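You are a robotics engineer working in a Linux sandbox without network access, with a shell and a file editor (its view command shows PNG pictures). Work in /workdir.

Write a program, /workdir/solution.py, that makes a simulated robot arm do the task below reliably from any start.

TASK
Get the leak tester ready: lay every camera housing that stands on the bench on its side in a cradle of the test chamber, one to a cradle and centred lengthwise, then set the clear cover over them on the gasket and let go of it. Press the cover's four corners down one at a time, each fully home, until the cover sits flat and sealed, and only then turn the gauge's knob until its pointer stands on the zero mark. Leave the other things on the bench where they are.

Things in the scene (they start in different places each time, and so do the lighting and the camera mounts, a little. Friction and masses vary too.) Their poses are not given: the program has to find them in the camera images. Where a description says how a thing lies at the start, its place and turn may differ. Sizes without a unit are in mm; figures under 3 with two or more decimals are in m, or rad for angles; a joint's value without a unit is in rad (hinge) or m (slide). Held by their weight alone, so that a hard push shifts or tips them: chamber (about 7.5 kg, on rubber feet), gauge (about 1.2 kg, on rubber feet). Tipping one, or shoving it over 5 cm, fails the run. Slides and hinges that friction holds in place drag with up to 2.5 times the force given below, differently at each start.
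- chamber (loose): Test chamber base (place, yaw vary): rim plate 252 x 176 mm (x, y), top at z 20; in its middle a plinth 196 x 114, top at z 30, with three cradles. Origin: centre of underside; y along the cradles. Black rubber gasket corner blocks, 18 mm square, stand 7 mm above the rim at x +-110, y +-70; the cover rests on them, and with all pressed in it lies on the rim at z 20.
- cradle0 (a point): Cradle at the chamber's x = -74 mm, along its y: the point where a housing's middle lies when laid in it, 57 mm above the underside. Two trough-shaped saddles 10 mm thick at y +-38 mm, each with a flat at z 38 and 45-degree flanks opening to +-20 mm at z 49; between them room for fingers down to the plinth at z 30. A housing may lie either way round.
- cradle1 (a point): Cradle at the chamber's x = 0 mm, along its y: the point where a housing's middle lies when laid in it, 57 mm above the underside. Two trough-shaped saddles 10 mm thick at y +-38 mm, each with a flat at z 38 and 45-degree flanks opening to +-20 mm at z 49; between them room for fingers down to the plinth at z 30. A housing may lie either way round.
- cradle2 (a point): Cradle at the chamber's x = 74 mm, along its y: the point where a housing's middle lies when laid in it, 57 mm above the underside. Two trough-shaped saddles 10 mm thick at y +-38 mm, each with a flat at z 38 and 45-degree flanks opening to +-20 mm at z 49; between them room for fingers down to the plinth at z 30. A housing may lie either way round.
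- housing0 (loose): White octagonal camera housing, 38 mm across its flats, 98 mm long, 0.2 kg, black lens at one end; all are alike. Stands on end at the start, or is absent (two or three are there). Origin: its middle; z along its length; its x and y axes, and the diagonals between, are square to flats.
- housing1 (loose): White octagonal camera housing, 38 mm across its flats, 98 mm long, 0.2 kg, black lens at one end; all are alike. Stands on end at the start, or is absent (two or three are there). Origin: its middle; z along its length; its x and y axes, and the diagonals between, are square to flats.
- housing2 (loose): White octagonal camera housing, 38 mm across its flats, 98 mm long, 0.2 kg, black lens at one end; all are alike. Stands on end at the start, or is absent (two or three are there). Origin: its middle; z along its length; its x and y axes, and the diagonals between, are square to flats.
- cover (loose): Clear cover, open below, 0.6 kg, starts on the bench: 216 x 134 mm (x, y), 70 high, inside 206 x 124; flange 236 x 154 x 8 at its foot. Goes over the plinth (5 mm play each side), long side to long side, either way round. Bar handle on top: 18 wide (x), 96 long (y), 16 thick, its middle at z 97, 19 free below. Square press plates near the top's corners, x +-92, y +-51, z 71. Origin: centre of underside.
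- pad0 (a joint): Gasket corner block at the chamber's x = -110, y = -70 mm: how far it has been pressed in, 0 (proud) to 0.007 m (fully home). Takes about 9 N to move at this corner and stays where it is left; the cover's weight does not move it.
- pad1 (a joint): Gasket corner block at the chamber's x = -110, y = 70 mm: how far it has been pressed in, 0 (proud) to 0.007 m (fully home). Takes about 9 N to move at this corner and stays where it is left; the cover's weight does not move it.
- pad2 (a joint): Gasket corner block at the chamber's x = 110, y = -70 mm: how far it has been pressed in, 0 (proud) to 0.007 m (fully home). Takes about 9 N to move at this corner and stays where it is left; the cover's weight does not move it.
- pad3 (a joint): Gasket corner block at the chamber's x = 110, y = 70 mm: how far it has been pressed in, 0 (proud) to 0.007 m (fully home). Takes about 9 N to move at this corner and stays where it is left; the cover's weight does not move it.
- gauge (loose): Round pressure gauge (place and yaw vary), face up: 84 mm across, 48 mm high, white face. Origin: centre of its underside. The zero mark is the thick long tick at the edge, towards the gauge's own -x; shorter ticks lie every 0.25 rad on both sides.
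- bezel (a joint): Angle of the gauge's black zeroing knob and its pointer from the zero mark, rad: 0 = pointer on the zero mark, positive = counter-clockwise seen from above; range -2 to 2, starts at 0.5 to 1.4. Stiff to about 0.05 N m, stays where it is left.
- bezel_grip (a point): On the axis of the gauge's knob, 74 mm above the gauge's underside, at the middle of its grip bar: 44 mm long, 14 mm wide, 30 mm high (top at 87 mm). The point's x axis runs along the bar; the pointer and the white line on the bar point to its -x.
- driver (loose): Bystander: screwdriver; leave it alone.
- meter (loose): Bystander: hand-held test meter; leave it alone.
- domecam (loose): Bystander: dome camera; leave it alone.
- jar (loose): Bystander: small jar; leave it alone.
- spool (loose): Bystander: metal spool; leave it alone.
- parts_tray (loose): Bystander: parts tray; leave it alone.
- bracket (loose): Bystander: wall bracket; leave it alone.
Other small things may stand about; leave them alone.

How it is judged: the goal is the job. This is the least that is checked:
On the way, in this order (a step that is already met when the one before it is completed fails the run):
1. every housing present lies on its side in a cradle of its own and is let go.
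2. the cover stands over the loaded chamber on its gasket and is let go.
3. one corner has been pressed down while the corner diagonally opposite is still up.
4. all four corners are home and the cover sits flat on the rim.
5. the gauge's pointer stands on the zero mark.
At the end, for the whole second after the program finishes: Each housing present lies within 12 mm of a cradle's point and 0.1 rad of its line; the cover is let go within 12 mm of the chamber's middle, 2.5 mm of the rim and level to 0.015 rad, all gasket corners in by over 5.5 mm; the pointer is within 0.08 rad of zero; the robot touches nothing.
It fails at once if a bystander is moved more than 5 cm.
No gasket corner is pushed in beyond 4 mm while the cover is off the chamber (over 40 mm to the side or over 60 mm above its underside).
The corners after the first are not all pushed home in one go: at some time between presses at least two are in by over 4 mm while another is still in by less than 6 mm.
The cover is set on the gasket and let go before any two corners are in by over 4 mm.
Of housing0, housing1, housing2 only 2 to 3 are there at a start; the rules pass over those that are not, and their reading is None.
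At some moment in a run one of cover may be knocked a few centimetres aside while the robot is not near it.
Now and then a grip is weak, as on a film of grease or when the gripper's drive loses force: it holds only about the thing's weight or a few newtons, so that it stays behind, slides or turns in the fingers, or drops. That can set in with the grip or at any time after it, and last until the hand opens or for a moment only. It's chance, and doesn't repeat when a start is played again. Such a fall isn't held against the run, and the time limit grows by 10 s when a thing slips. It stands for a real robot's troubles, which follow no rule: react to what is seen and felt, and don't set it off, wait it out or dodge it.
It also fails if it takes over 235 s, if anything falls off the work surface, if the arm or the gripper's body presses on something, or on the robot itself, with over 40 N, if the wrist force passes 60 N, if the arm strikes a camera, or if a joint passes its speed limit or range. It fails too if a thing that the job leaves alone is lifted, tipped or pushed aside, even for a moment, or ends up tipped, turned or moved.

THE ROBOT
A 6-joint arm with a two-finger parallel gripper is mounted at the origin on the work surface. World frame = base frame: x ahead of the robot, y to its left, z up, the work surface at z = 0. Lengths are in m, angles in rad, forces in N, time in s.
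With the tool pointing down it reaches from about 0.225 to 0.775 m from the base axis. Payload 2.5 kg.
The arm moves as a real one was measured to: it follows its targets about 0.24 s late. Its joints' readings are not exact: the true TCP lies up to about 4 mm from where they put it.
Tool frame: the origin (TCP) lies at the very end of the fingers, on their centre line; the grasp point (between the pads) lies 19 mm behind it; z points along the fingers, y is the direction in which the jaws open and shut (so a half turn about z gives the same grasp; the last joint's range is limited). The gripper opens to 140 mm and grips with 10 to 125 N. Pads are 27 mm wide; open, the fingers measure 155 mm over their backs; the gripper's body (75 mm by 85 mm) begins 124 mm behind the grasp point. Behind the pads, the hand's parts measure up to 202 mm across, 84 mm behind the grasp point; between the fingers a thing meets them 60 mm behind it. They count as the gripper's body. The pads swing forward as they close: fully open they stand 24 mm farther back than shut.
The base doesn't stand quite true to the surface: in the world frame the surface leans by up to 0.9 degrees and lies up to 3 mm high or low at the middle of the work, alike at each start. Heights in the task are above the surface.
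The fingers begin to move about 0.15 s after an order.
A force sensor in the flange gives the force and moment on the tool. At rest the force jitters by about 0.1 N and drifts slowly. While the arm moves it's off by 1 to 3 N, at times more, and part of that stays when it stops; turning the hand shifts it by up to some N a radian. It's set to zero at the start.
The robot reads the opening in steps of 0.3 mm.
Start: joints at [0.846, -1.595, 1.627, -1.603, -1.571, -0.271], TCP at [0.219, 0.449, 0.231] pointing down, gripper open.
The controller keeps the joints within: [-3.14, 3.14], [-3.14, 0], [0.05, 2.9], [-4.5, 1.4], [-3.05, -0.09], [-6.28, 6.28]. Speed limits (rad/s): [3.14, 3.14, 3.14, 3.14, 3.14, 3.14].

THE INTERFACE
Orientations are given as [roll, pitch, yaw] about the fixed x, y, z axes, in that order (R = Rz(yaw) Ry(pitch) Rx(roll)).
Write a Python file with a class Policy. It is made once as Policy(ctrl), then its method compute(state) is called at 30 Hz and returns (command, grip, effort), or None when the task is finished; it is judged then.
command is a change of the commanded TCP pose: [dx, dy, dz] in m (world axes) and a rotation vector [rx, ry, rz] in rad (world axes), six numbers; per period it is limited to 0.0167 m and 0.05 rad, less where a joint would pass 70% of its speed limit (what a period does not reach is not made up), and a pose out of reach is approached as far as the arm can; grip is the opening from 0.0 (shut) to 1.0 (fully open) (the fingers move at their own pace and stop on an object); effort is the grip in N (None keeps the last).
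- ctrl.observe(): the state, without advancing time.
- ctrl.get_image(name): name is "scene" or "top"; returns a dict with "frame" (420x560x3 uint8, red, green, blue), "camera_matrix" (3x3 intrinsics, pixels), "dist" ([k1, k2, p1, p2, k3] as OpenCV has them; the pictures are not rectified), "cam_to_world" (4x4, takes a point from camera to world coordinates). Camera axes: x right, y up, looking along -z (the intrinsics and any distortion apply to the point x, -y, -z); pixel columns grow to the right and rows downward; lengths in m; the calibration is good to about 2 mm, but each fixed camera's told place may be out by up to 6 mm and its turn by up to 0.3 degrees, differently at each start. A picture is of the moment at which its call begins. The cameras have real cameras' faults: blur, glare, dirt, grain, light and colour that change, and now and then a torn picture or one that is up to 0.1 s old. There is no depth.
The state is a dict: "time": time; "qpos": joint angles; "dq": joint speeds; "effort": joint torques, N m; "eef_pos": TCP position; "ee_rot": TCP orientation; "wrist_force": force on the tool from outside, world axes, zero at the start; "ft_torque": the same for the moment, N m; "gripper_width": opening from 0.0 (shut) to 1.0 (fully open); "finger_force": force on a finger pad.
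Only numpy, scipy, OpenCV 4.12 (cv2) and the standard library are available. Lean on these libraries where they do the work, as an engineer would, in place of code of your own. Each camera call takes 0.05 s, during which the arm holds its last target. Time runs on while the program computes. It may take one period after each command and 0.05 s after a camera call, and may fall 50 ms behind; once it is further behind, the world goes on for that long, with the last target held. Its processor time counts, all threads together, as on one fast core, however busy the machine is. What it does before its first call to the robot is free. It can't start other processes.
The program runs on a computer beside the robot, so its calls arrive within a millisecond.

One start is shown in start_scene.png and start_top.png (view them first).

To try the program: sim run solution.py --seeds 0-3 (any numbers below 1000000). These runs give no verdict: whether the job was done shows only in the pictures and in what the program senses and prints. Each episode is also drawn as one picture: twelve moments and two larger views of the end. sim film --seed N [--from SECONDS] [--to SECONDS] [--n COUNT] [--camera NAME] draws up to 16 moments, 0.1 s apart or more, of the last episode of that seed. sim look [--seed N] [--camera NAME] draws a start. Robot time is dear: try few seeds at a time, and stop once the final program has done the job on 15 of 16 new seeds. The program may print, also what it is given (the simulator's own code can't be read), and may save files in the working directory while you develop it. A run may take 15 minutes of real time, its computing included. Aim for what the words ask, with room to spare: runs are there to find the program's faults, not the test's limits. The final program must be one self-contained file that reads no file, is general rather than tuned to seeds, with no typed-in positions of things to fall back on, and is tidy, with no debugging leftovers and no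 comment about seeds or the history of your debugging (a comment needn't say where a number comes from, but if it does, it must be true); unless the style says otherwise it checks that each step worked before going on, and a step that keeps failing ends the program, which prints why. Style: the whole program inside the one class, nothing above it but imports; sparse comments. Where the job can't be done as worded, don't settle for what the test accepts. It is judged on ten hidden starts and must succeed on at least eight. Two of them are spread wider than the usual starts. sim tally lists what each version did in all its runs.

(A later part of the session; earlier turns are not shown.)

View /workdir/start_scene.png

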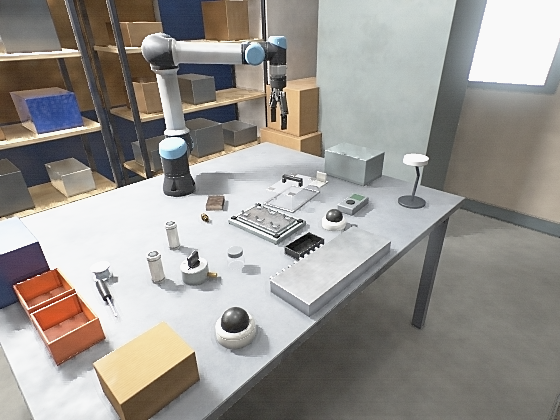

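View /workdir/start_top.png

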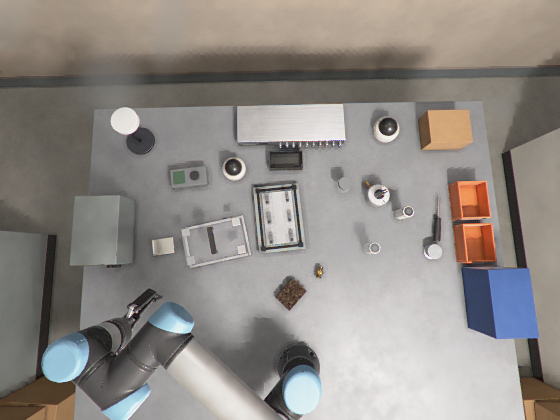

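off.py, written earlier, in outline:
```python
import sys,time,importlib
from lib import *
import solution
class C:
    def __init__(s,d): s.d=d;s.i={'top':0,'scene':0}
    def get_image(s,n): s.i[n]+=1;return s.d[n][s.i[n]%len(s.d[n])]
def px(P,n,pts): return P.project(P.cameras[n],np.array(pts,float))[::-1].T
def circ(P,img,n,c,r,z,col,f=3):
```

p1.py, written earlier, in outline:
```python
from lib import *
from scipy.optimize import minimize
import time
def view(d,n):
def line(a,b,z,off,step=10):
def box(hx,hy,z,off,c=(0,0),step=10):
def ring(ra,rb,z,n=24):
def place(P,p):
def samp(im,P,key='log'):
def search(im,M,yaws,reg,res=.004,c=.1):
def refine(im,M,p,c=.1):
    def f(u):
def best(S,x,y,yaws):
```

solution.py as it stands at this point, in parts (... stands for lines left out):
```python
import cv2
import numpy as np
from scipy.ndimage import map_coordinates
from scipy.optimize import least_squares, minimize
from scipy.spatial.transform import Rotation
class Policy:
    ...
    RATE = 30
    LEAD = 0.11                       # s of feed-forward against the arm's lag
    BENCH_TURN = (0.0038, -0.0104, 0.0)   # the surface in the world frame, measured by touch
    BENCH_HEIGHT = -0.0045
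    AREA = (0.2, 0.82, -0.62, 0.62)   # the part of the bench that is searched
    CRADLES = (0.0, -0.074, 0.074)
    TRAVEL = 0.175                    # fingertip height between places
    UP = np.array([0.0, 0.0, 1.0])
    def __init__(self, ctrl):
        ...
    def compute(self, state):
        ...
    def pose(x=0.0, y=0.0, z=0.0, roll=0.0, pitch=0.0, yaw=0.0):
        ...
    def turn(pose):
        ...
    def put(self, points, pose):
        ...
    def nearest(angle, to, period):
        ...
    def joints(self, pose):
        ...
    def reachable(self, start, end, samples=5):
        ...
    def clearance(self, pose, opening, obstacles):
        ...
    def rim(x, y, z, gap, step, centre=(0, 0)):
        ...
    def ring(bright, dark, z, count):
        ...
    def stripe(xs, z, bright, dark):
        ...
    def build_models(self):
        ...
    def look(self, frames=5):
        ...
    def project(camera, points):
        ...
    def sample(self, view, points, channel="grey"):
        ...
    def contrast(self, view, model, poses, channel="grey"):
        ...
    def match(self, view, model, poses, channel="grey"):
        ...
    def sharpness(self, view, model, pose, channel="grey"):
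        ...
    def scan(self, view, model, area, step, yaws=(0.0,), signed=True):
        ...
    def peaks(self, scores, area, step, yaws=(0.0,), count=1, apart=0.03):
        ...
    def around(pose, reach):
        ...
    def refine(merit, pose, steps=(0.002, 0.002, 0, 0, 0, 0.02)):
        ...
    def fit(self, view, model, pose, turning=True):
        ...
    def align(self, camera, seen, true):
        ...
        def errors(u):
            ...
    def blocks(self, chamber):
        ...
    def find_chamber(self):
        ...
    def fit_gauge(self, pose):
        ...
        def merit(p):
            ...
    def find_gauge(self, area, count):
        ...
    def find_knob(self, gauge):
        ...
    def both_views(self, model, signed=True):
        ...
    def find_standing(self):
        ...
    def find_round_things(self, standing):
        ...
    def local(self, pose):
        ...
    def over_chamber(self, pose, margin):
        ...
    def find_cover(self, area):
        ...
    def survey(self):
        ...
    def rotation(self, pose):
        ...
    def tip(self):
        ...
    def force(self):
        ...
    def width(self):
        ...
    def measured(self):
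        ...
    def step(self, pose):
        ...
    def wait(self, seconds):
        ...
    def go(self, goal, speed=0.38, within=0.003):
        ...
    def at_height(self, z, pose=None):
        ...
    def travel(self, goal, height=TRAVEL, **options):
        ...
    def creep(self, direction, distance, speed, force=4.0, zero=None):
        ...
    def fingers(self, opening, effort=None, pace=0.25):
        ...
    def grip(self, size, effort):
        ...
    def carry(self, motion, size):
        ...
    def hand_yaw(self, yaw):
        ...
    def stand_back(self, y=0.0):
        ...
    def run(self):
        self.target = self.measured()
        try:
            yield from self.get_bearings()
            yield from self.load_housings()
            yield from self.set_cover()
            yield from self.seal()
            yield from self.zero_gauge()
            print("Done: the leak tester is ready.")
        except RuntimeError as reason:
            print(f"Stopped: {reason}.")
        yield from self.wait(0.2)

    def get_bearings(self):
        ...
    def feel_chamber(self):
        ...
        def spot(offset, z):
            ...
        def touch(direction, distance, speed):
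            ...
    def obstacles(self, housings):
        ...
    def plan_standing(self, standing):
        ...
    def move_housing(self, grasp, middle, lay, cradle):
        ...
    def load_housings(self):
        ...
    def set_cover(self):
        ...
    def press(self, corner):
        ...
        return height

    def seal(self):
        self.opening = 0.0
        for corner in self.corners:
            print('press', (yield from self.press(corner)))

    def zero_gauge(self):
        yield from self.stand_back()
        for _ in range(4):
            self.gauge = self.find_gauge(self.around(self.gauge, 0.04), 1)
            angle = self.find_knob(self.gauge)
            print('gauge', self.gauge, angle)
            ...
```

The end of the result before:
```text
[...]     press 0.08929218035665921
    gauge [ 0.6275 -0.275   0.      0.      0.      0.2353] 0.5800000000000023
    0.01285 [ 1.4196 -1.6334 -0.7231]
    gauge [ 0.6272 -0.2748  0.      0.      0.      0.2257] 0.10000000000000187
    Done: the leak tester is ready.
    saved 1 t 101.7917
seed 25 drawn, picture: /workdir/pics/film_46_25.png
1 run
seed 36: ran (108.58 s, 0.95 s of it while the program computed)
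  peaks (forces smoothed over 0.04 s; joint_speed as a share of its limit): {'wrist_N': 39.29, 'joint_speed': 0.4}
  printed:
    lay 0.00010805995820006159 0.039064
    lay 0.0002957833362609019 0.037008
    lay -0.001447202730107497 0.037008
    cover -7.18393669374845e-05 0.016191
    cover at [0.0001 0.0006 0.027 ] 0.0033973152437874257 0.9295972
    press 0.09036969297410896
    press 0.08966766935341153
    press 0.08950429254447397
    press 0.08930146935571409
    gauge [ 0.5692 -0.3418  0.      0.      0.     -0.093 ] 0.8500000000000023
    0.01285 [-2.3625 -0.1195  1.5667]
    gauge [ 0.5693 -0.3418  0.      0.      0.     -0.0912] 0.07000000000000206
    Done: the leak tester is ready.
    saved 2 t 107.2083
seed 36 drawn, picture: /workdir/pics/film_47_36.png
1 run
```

```bash
cd /workdir; cat > rl.py <<'E'
from off import *
import glob
def looks(n): return [pickle.load(open(f,'rb')) for f in sorted(glob.glob('/workdir/runs/%03d/l[0-9]*.pkl'%n))]
def log(n): return pickle.load(open('/workdir/runs/%03d/log.pkl'%n,'rb'))
def pol(n,l):
    g=log(n);P=solution.Policy(C(l));P.cameras=g['cameras'];P.chamber=g['chamber'];P.gauge=g['gauge'];P.target=l['target'];P.look(3);return P
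def crop(P,l,n,c,h=40,f=4):
    u=np.rint(px(P,n,[c])[0]).astype(int);im=cv2.copyMakeBorder(l[n][0]['frame'],100,100,100,100,0);u+=100
    return cv2.resize(im[u[1]-h:u[1]+h,u[0]-h:u[0]+h],None,fx=f,fy=f,interpolation=cv2.INTER_CUBIC)
E
python3 - <<'E'
from rl import *
L=[]
for n in (0,1,2):
  ls=looks(n);print([l['who'] for l in ls])
  for cam in('top','scene'):
    for i in (1,3,6,7,8,9):
        l=ls[i];P=pol(n,l);c=P.chamber[:3]+[0,0,.06] if i!=7 else l['target'][:3]*[1,1,.4]
        L.append(crop(P,l,cam,c,50,3.2))
save('m0.png',tile(L,6))
E
```

View /workdir/m0.png

```text
['survey', 'move_housing', 'stand_back', 'move_housing', 'stand_back', 'move_housing', 'stand_back', 'set_cover', 'set_cover', 'stand_back', 'stand_back', 'stand_back']
['survey', 'move_housing', 'stand_back', 'move_housing', 'stand_back', 'move_housing', 'stand_back', 'set_cover', 'set_cover', 'stand_back', 'stand_back', 'stand_back']
['survey', 'move_housing', 'stand_back', 'move_housing', 'stand_back', 'move_housing', 'stand_back', 'set_cover', 'set_cover', 'stand_back', 'stand_back', 'stand_back']
```

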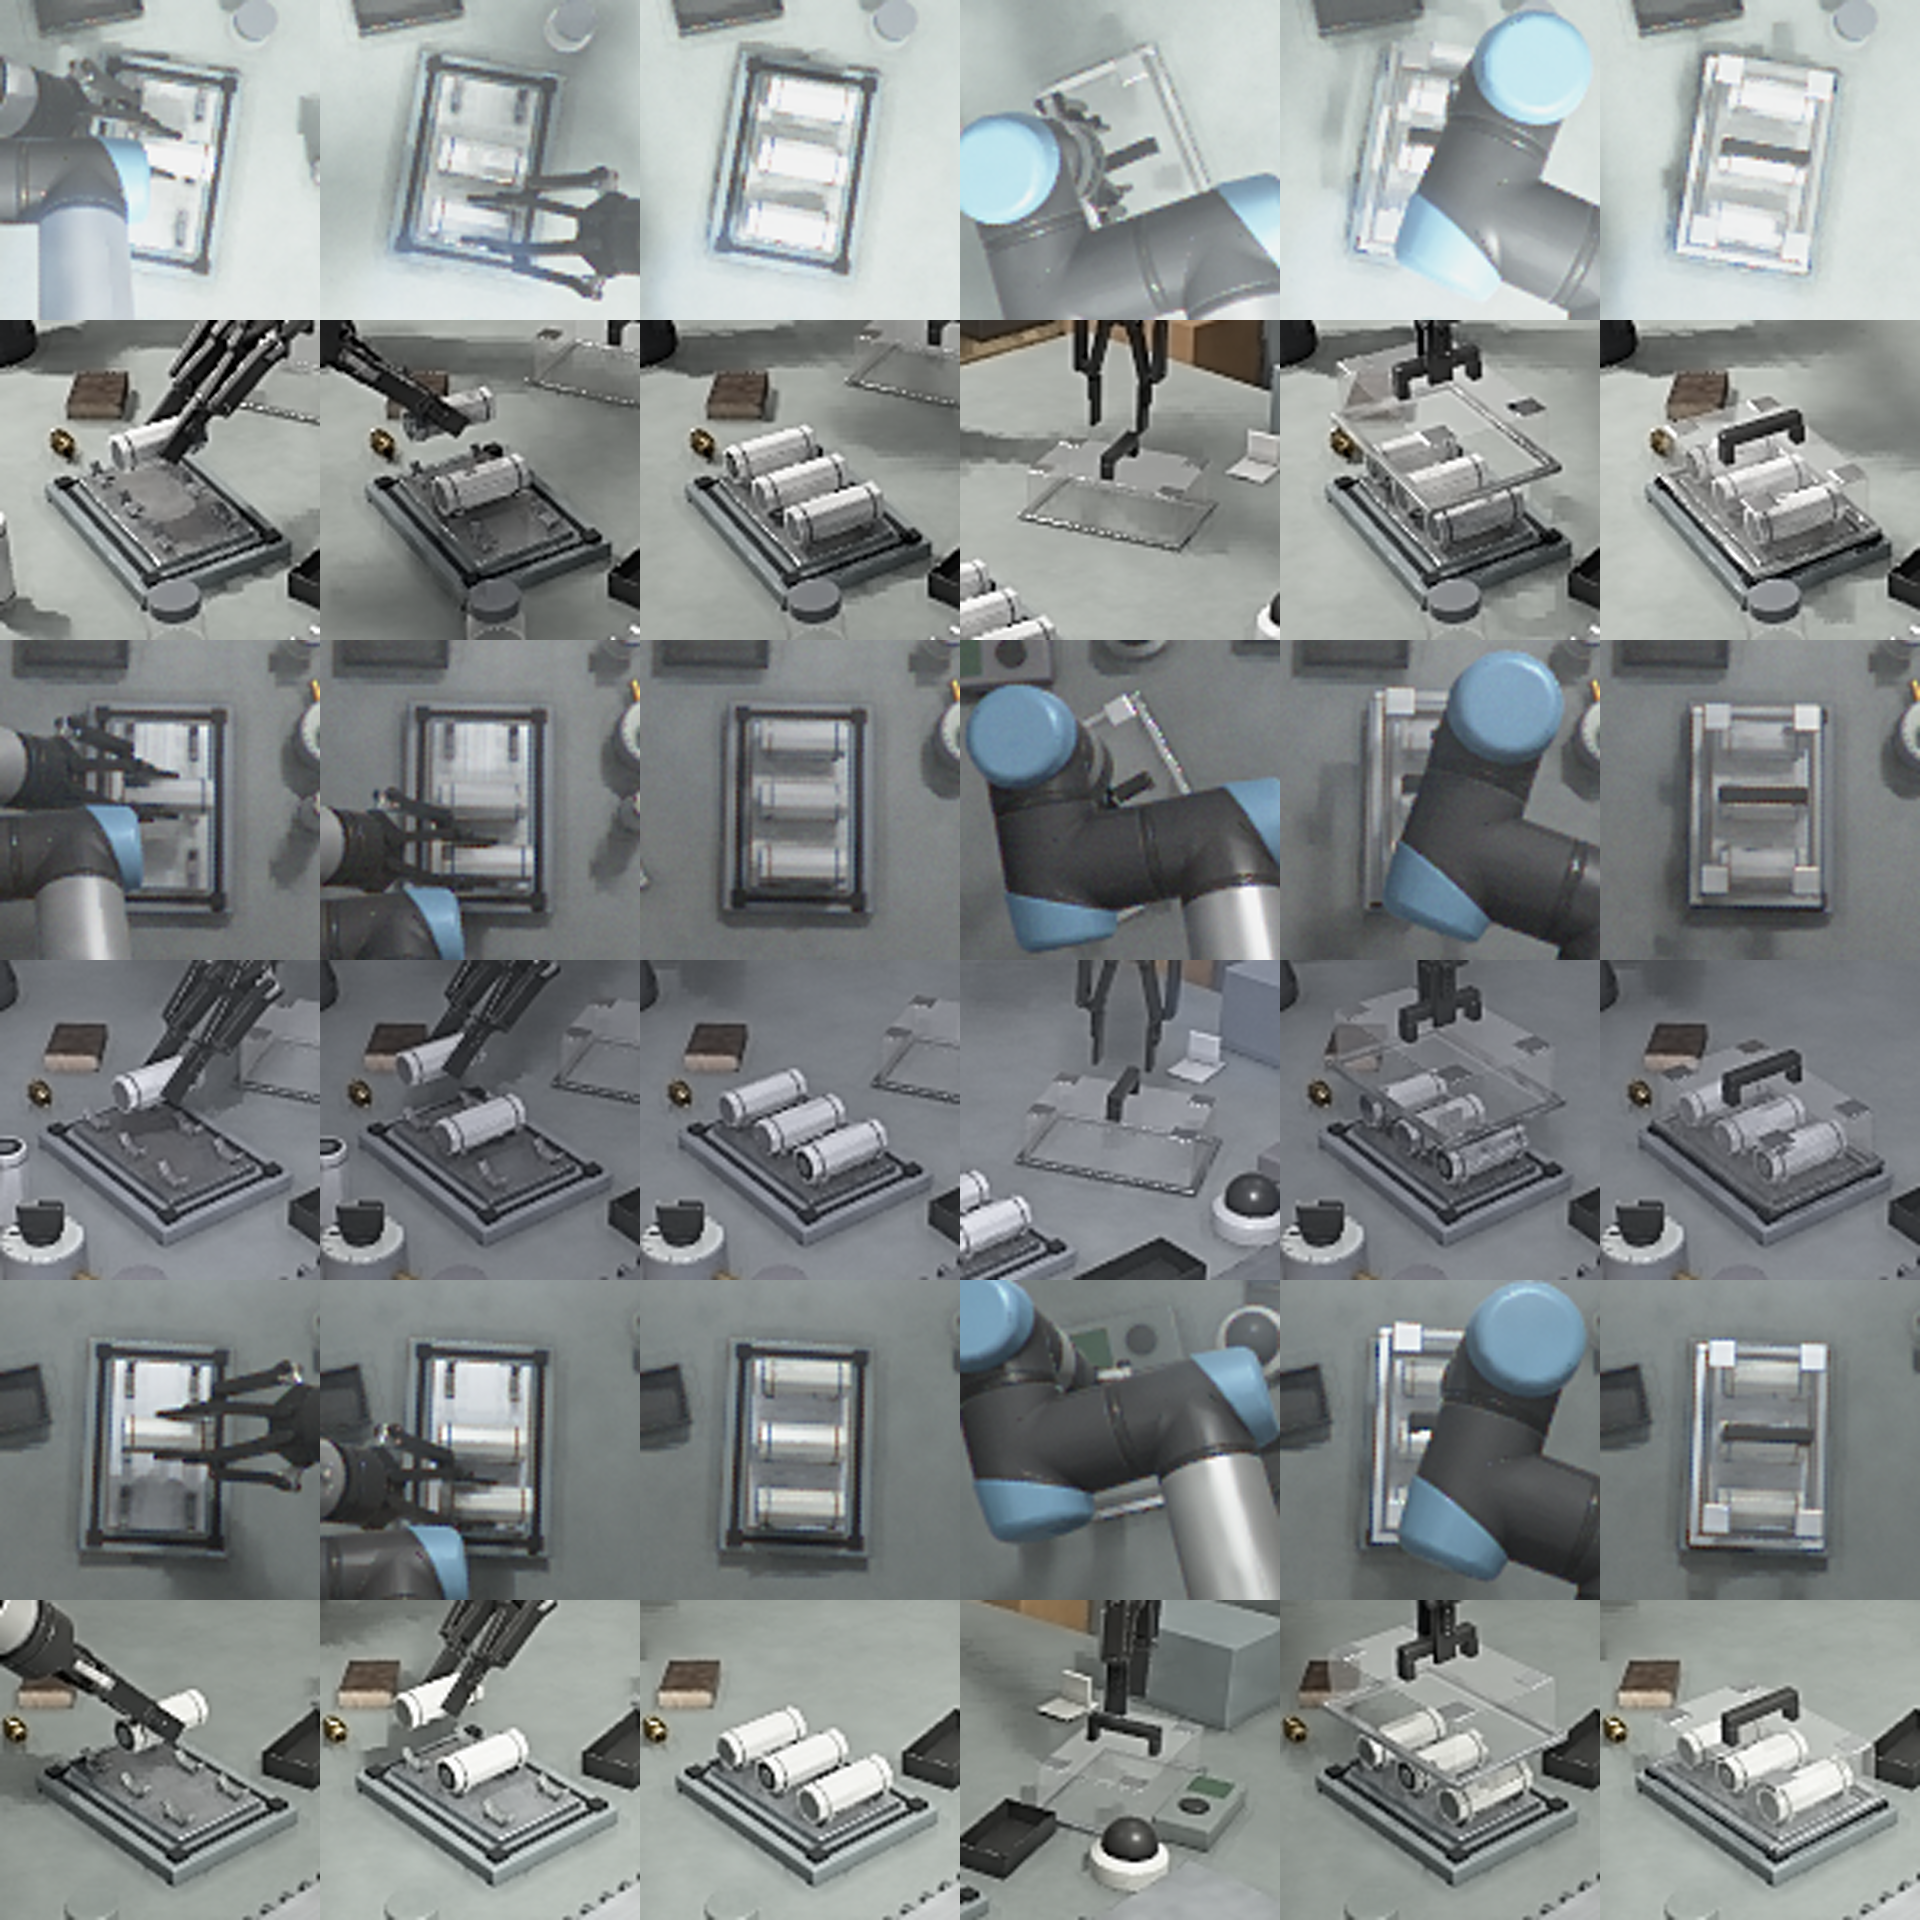

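```bash
cd /workdir; python3 - <<'E'
from rl import *
import p1
L=[]
for n in (0,1,2):
  ls=looks(n)
  for i in (-2,-1):
    l=ls[i];P=pol(n,l);g=P.find_gauge(P.around(P.gauge,.03),1);top=P.views['top']
    print(n,g,P.refine(lambda p:P.sharpness(top,P.ticks[8:],p),g,(0,0,0,0,0,.02))[5],P.refine(lambda p:P.sharpness(top,P.brass,p,'yellow'),g,(0,0,0,0,0,.02))[5])
  for cam,z in(('top',.048),('top',.087),('scene',.048),('scene',.087)):
    X,Y=np.meshgrid(np.arange(.075,-.06,-.0003),np.arange(.06,-.06,-.0003),indexing='ij')
    uv=P.project(P.cameras[cam],P.put(np.dstack([X,Y,X*0+z]),g)).astype(np.float32)
    im=cv2.remap(l[cam][0]['frame'],uv[1],uv[0],cv2.INTER_CUBIC);im[::6,200]=(255,0,0);im[250,::6]=(255,0,0);L.append(im)
save('m0.png',tile(L,4))
g=log(0)['log']
for r in [r for r in g if 'zero_gauge' in r['names'] and r['tip'][2]<.066][::4]: print('%.2f'%r['time'],r['names'][2:],r['target'][5].round(2),r['wrist_force'],r['ft_torque'],'%.1f %.1f'%(r['gripper_width']*140,r['finger_force']))
for r in [r for r in g if r['names'][-1:]==['press']][::5]: print('%.2f'%r['time'],(r['tip'][2]*1000).round(2),r['wrist_force'],'%.1f'%r['finger_force'])
E
```

View /workdir/m0.png

```text
0 [ 0.526 -0.41   0.     0.     0.    -0.06 ] -0.06777663065195075 -0.04746413065195074
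0 [ 0.526 -0.411  0.     0.     0.    -0.095] -0.1094794986993776 -0.0960419986993776
1 [ 0.628 -0.275  0.     0.     0.     0.235] 0.23686007473914764 0.22748507473914764
1 [ 0.627 -0.275  0.     0.     0.     0.226] 0.2284417829026733 0.2237542829026733
2 [ 0.569 -0.342  0.     0.     0.    -0.093] -0.09801060381262057 -0.09332310381262057
2 [ 0.569 -0.342  0.     0.     0.    -0.092] -0.09536166070463245 -0.09254916070463244
96.90 ['go'] 1.18 [ 0.023 -0.072  0.328] [-0.006  0.027 -0.005] 50.1 0.0
97.03 ['grip', 'fingers'] 1.18 [ 0.478 -1.14   1.159] [-0.017  0.007 -0.006] 50.1 0.0
97.17 ['grip', 'fingers'] 1.18 [ 0.113 -1.33   0.799] [-0.012  0.025 -0.001] 44.7 0.0
97.30 ['grip', 'fingers'] 1.18 [ 0.408 -0.976  0.827] [-0.016  0.023 -0.003] 36.8 0.0
97.43 ['grip', 'fingers'] 1.18 [ 0.118 -1.182  0.699] [-0.009  0.014 -0.002] 28.8 0.0
97.57 ['grip', 'fingers'] 1.18 [ 0.396 -0.917  0.719] [-0.02   0.029 -0.003] 20.8 0.0
97.70 ['grip', 'fingers'] 1.18 [ 0.543 -1.075  4.167] [ 0.139 -0.229 -0.107] 13.1 17.4
97.83 ['go'] 1.17 [ 1.864 -1.45   1.22 ] [-0.043 -0.553 -0.118] 12.8 25.1
97.97 ['go'] 1.09 [ 1.377 -1.057  1.426] [-0.046 -0.538  0.118] 12.8 25.1
98.10 ['go'] 0.98 [ 1.069 -0.713  1.62 ] [-0.105 -0.606  0.134] 12.8 25.1
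98.23 ['go'] 0.84 [2.182 0.302 0.964] [-0.18  -0.735  0.147] 12.8 25.1
98.37 ['go'] 0.69 [ 1.672 -1.704  1.489] [-0.162 -0.584  0.142] 12.8 25.1
98.50 ['go'] 0.53 [ 0.813 -1.203  2.669] [-0.183 -0.564  0.155] 12.8 25.1
98.63 ['go'] 0.37 [ 0.092 -0.866  1.372] [-0.232 -0.516  0.135] 12.8 25.1
98.77 ['go'] 0.22 [-0.611 -0.445  3.001] [-0.309 -0.507  0.153] 12.8 25.1
98.90 ['go'] 0.09 [-0.29   0.266  2.128] [-0.369 -0.469  0.141] 12.8 25.1
99.03 ['go'] -0.0 [-1.27  -0.981  0.931] [-0.444 -0.445  0.139] 12.8 25.1
99.17 ['go'] -0.06 [-0.469 -0.725  0.627] [-0.516 -0.432  0.137] 12.8 25.0
99.30 ['go'] -0.07 [-1.009 -0.455  0.512] [-0.58  -0.433  0.136] 12.8 25.0
99.43 ['go'] -0.06 [-0.929 -1.395  1.822] [-0.64  -0.468  0.125] 12.8 25.0
99.57 ['go'] -0.06 [-0.806 -0.911  1.379] [-0.668 -0.471  0.14 ] 12.8 25.0
99.70 ['fingers'] -0.06 [-1.54  -0.795  1.728] [-0.664 -0.48   0.133] 12.8 25.0
99.83 ['fingers'] -0.06 [-1.509  1.295  1.063] [-0.028  0.003  0.025] 19.8 0.0
99.97 ['fingers'] -0.06 [-1.616  1.46   1.039] [-0.026  0.01   0.019] 30.3 0.0
100.10 ['fingers'] -0.06 [-1.898  1.579  0.757] [-0.027  0.006  0.023] 41.1 0.0
100.23 ['fingers'] -0.06 [-1.878  1.38   1.12 ] [-0.026  0.006  0.032] 49.9 0.0
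100.37 ['stand_back', 'travel', 'go'] -0.06 [-1.778  0.846  0.93 ] [-0.036  0.002  0.02 ] 50.1 0.0
100.50 ['stand_back', 'travel', 'go'] -0.06 [-1.22   1.316 -0.005] [-0.025  0.009  0.004] 50.1 0.0
73.80 108.11 [1.835 1.767 0.819] 0.0
73.97 107.79 [1.871 1.921 0.734] 0.0
74.13 106.49 [2.238 1.961 0.604] 0.0
74.30 104.68 [1.624 1.296 0.842] 0.0
74.47 102.72 [1.681 1.582 0.771] 0.0
74.63 100.74 [1.376 1.982 0.503] 0.0
74.80 98.74 [1.42  1.857 0.052] 0.0
74.97 96.76 [-0.526  2.957  9.729] 4.8
75.13 95.74 [-8.784  3.135 19.809] 9.9
75.30 94.7 [-13.606   0.847  24.541] 12.1
75.47 93.94 [-14.786  -1.54   26.541] 13.0
75.63 93.36 [-15.117  -1.744  27.282] 13.4
75.80 92.82 [-15.365  -3.25   28.122] 13.7
75.97 92.27 [-15.525  -2.647  27.353] 13.7
76.13 91.73 [-15.837  -2.733  28.462] 13.7
76.30 91.19 [-15.458  -2.354  28.239] 13.7
76.47 90.67 [-16.158  -2.443  28.204] 13.7
76.63 90.38 [-18.501  -1.745  34.854] 17.3
78.83 108.02 [1.638 1.804 0.716] 0.0
79.00 107.1 [1.916 2.002 0.954] 0.0
79.17 105.43 [1.847 1.585 1.199] 0.0
79.33 103.51 [1.7   2.039 0.965] 0.0
79.50 101.53 [2.109 1.706 1.148] 0.0
79.67 99.54 [2.73  1.649 1.067] 0.0
79.83 97.54 [2.984 1.866 1.143] 0.0
80.00 95.65 [2.401 2.319 1.326] 0.0
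80.17 94.19 [-1.356  3.42  11.732] 5.0
80.33 93.34 [-7.62   7.395 21.882] 10.6
80.50 92.32 [-11.181  10.908  26.252] 12.7
80.67 91.61 [-11.171  11.433  26.951] 13.3
80.83 91.05 [-10.884  12.981  27.969] 13.9
81.00 90.56 [-10.477  14.166  29.47 ] 14.4
81.17 90.13 [-9.938 14.947 30.972] 14.9
81.33 89.83 [-8.685 15.133 33.356] 16.0
83.77 108.11 [1.953 2.268 1.028] 0.0
83.93 107.8 [2.159 1.295 1.156] 0.0
84.10 106.49 [2.284 1.465 0.94 ] 0.0
84.27 104.68 [2.591 2.711 1.195] 0.0
84.43 102.72 [2.336 1.324 1.693] 0.0
84.60 100.74 [1.586 1.311 0.476] 0.0
84.77 98.74 [1.726 2.369 0.694] 0.0
84.93 96.75 [1.922 1.908 0.588] 0.0
85.10 94.97 [1.527 1.73  1.199] 0.0
85.27 93.38 [1.391 1.589 0.574] 0.0
85.43 92.26 [-1.834  3.047 10.063] 4.7
85.60 91.53 [-2.126  5.141 13.922] 6.9
85.77 90.68 [-1.087  6.976 17.105] 8.4
85.93 89.95 [-1.407  8.922 22.189] 11.2
86.10 89.73 [-5.415  9.21  30.034] 15.0
86.27 89.47 [-7.824  7.872 36.083] 17.6
88.47 107.93 [1.305 1.264 0.473] 0.0
88.63 106.81 [1.745 1.291 1.161] 0.0
88.80 105.06 [2.188 1.577 1.392] 0.0
88.97 103.12 [1.624 1.088 1.769] 0.0
89.13 101.14 [ 1.867  2.298 -0.005] 0.0
89.30 99.14 [2.357 1.523 1.03 ] 0.0
89.47 97.14 [1.636 1.97  0.524] 0.0
89.63 95.3 [1.729 1.6   1.035] 0.0
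89.80 93.69 [1.273 1.568 0.785] 0.0
89.97 92.17 [1.479 1.649 0.756] 0.0
90.13 90.92 [-0.025  3.852  7.802] 3.5
90.30 90.02 [-1.997  1.284 10.59 ] 4.9
90.47 89.54 [-7.393  4.026 24.41 ] 11.8
90.63 89.37 [-11.45    5.289  33.644] 16.8
```

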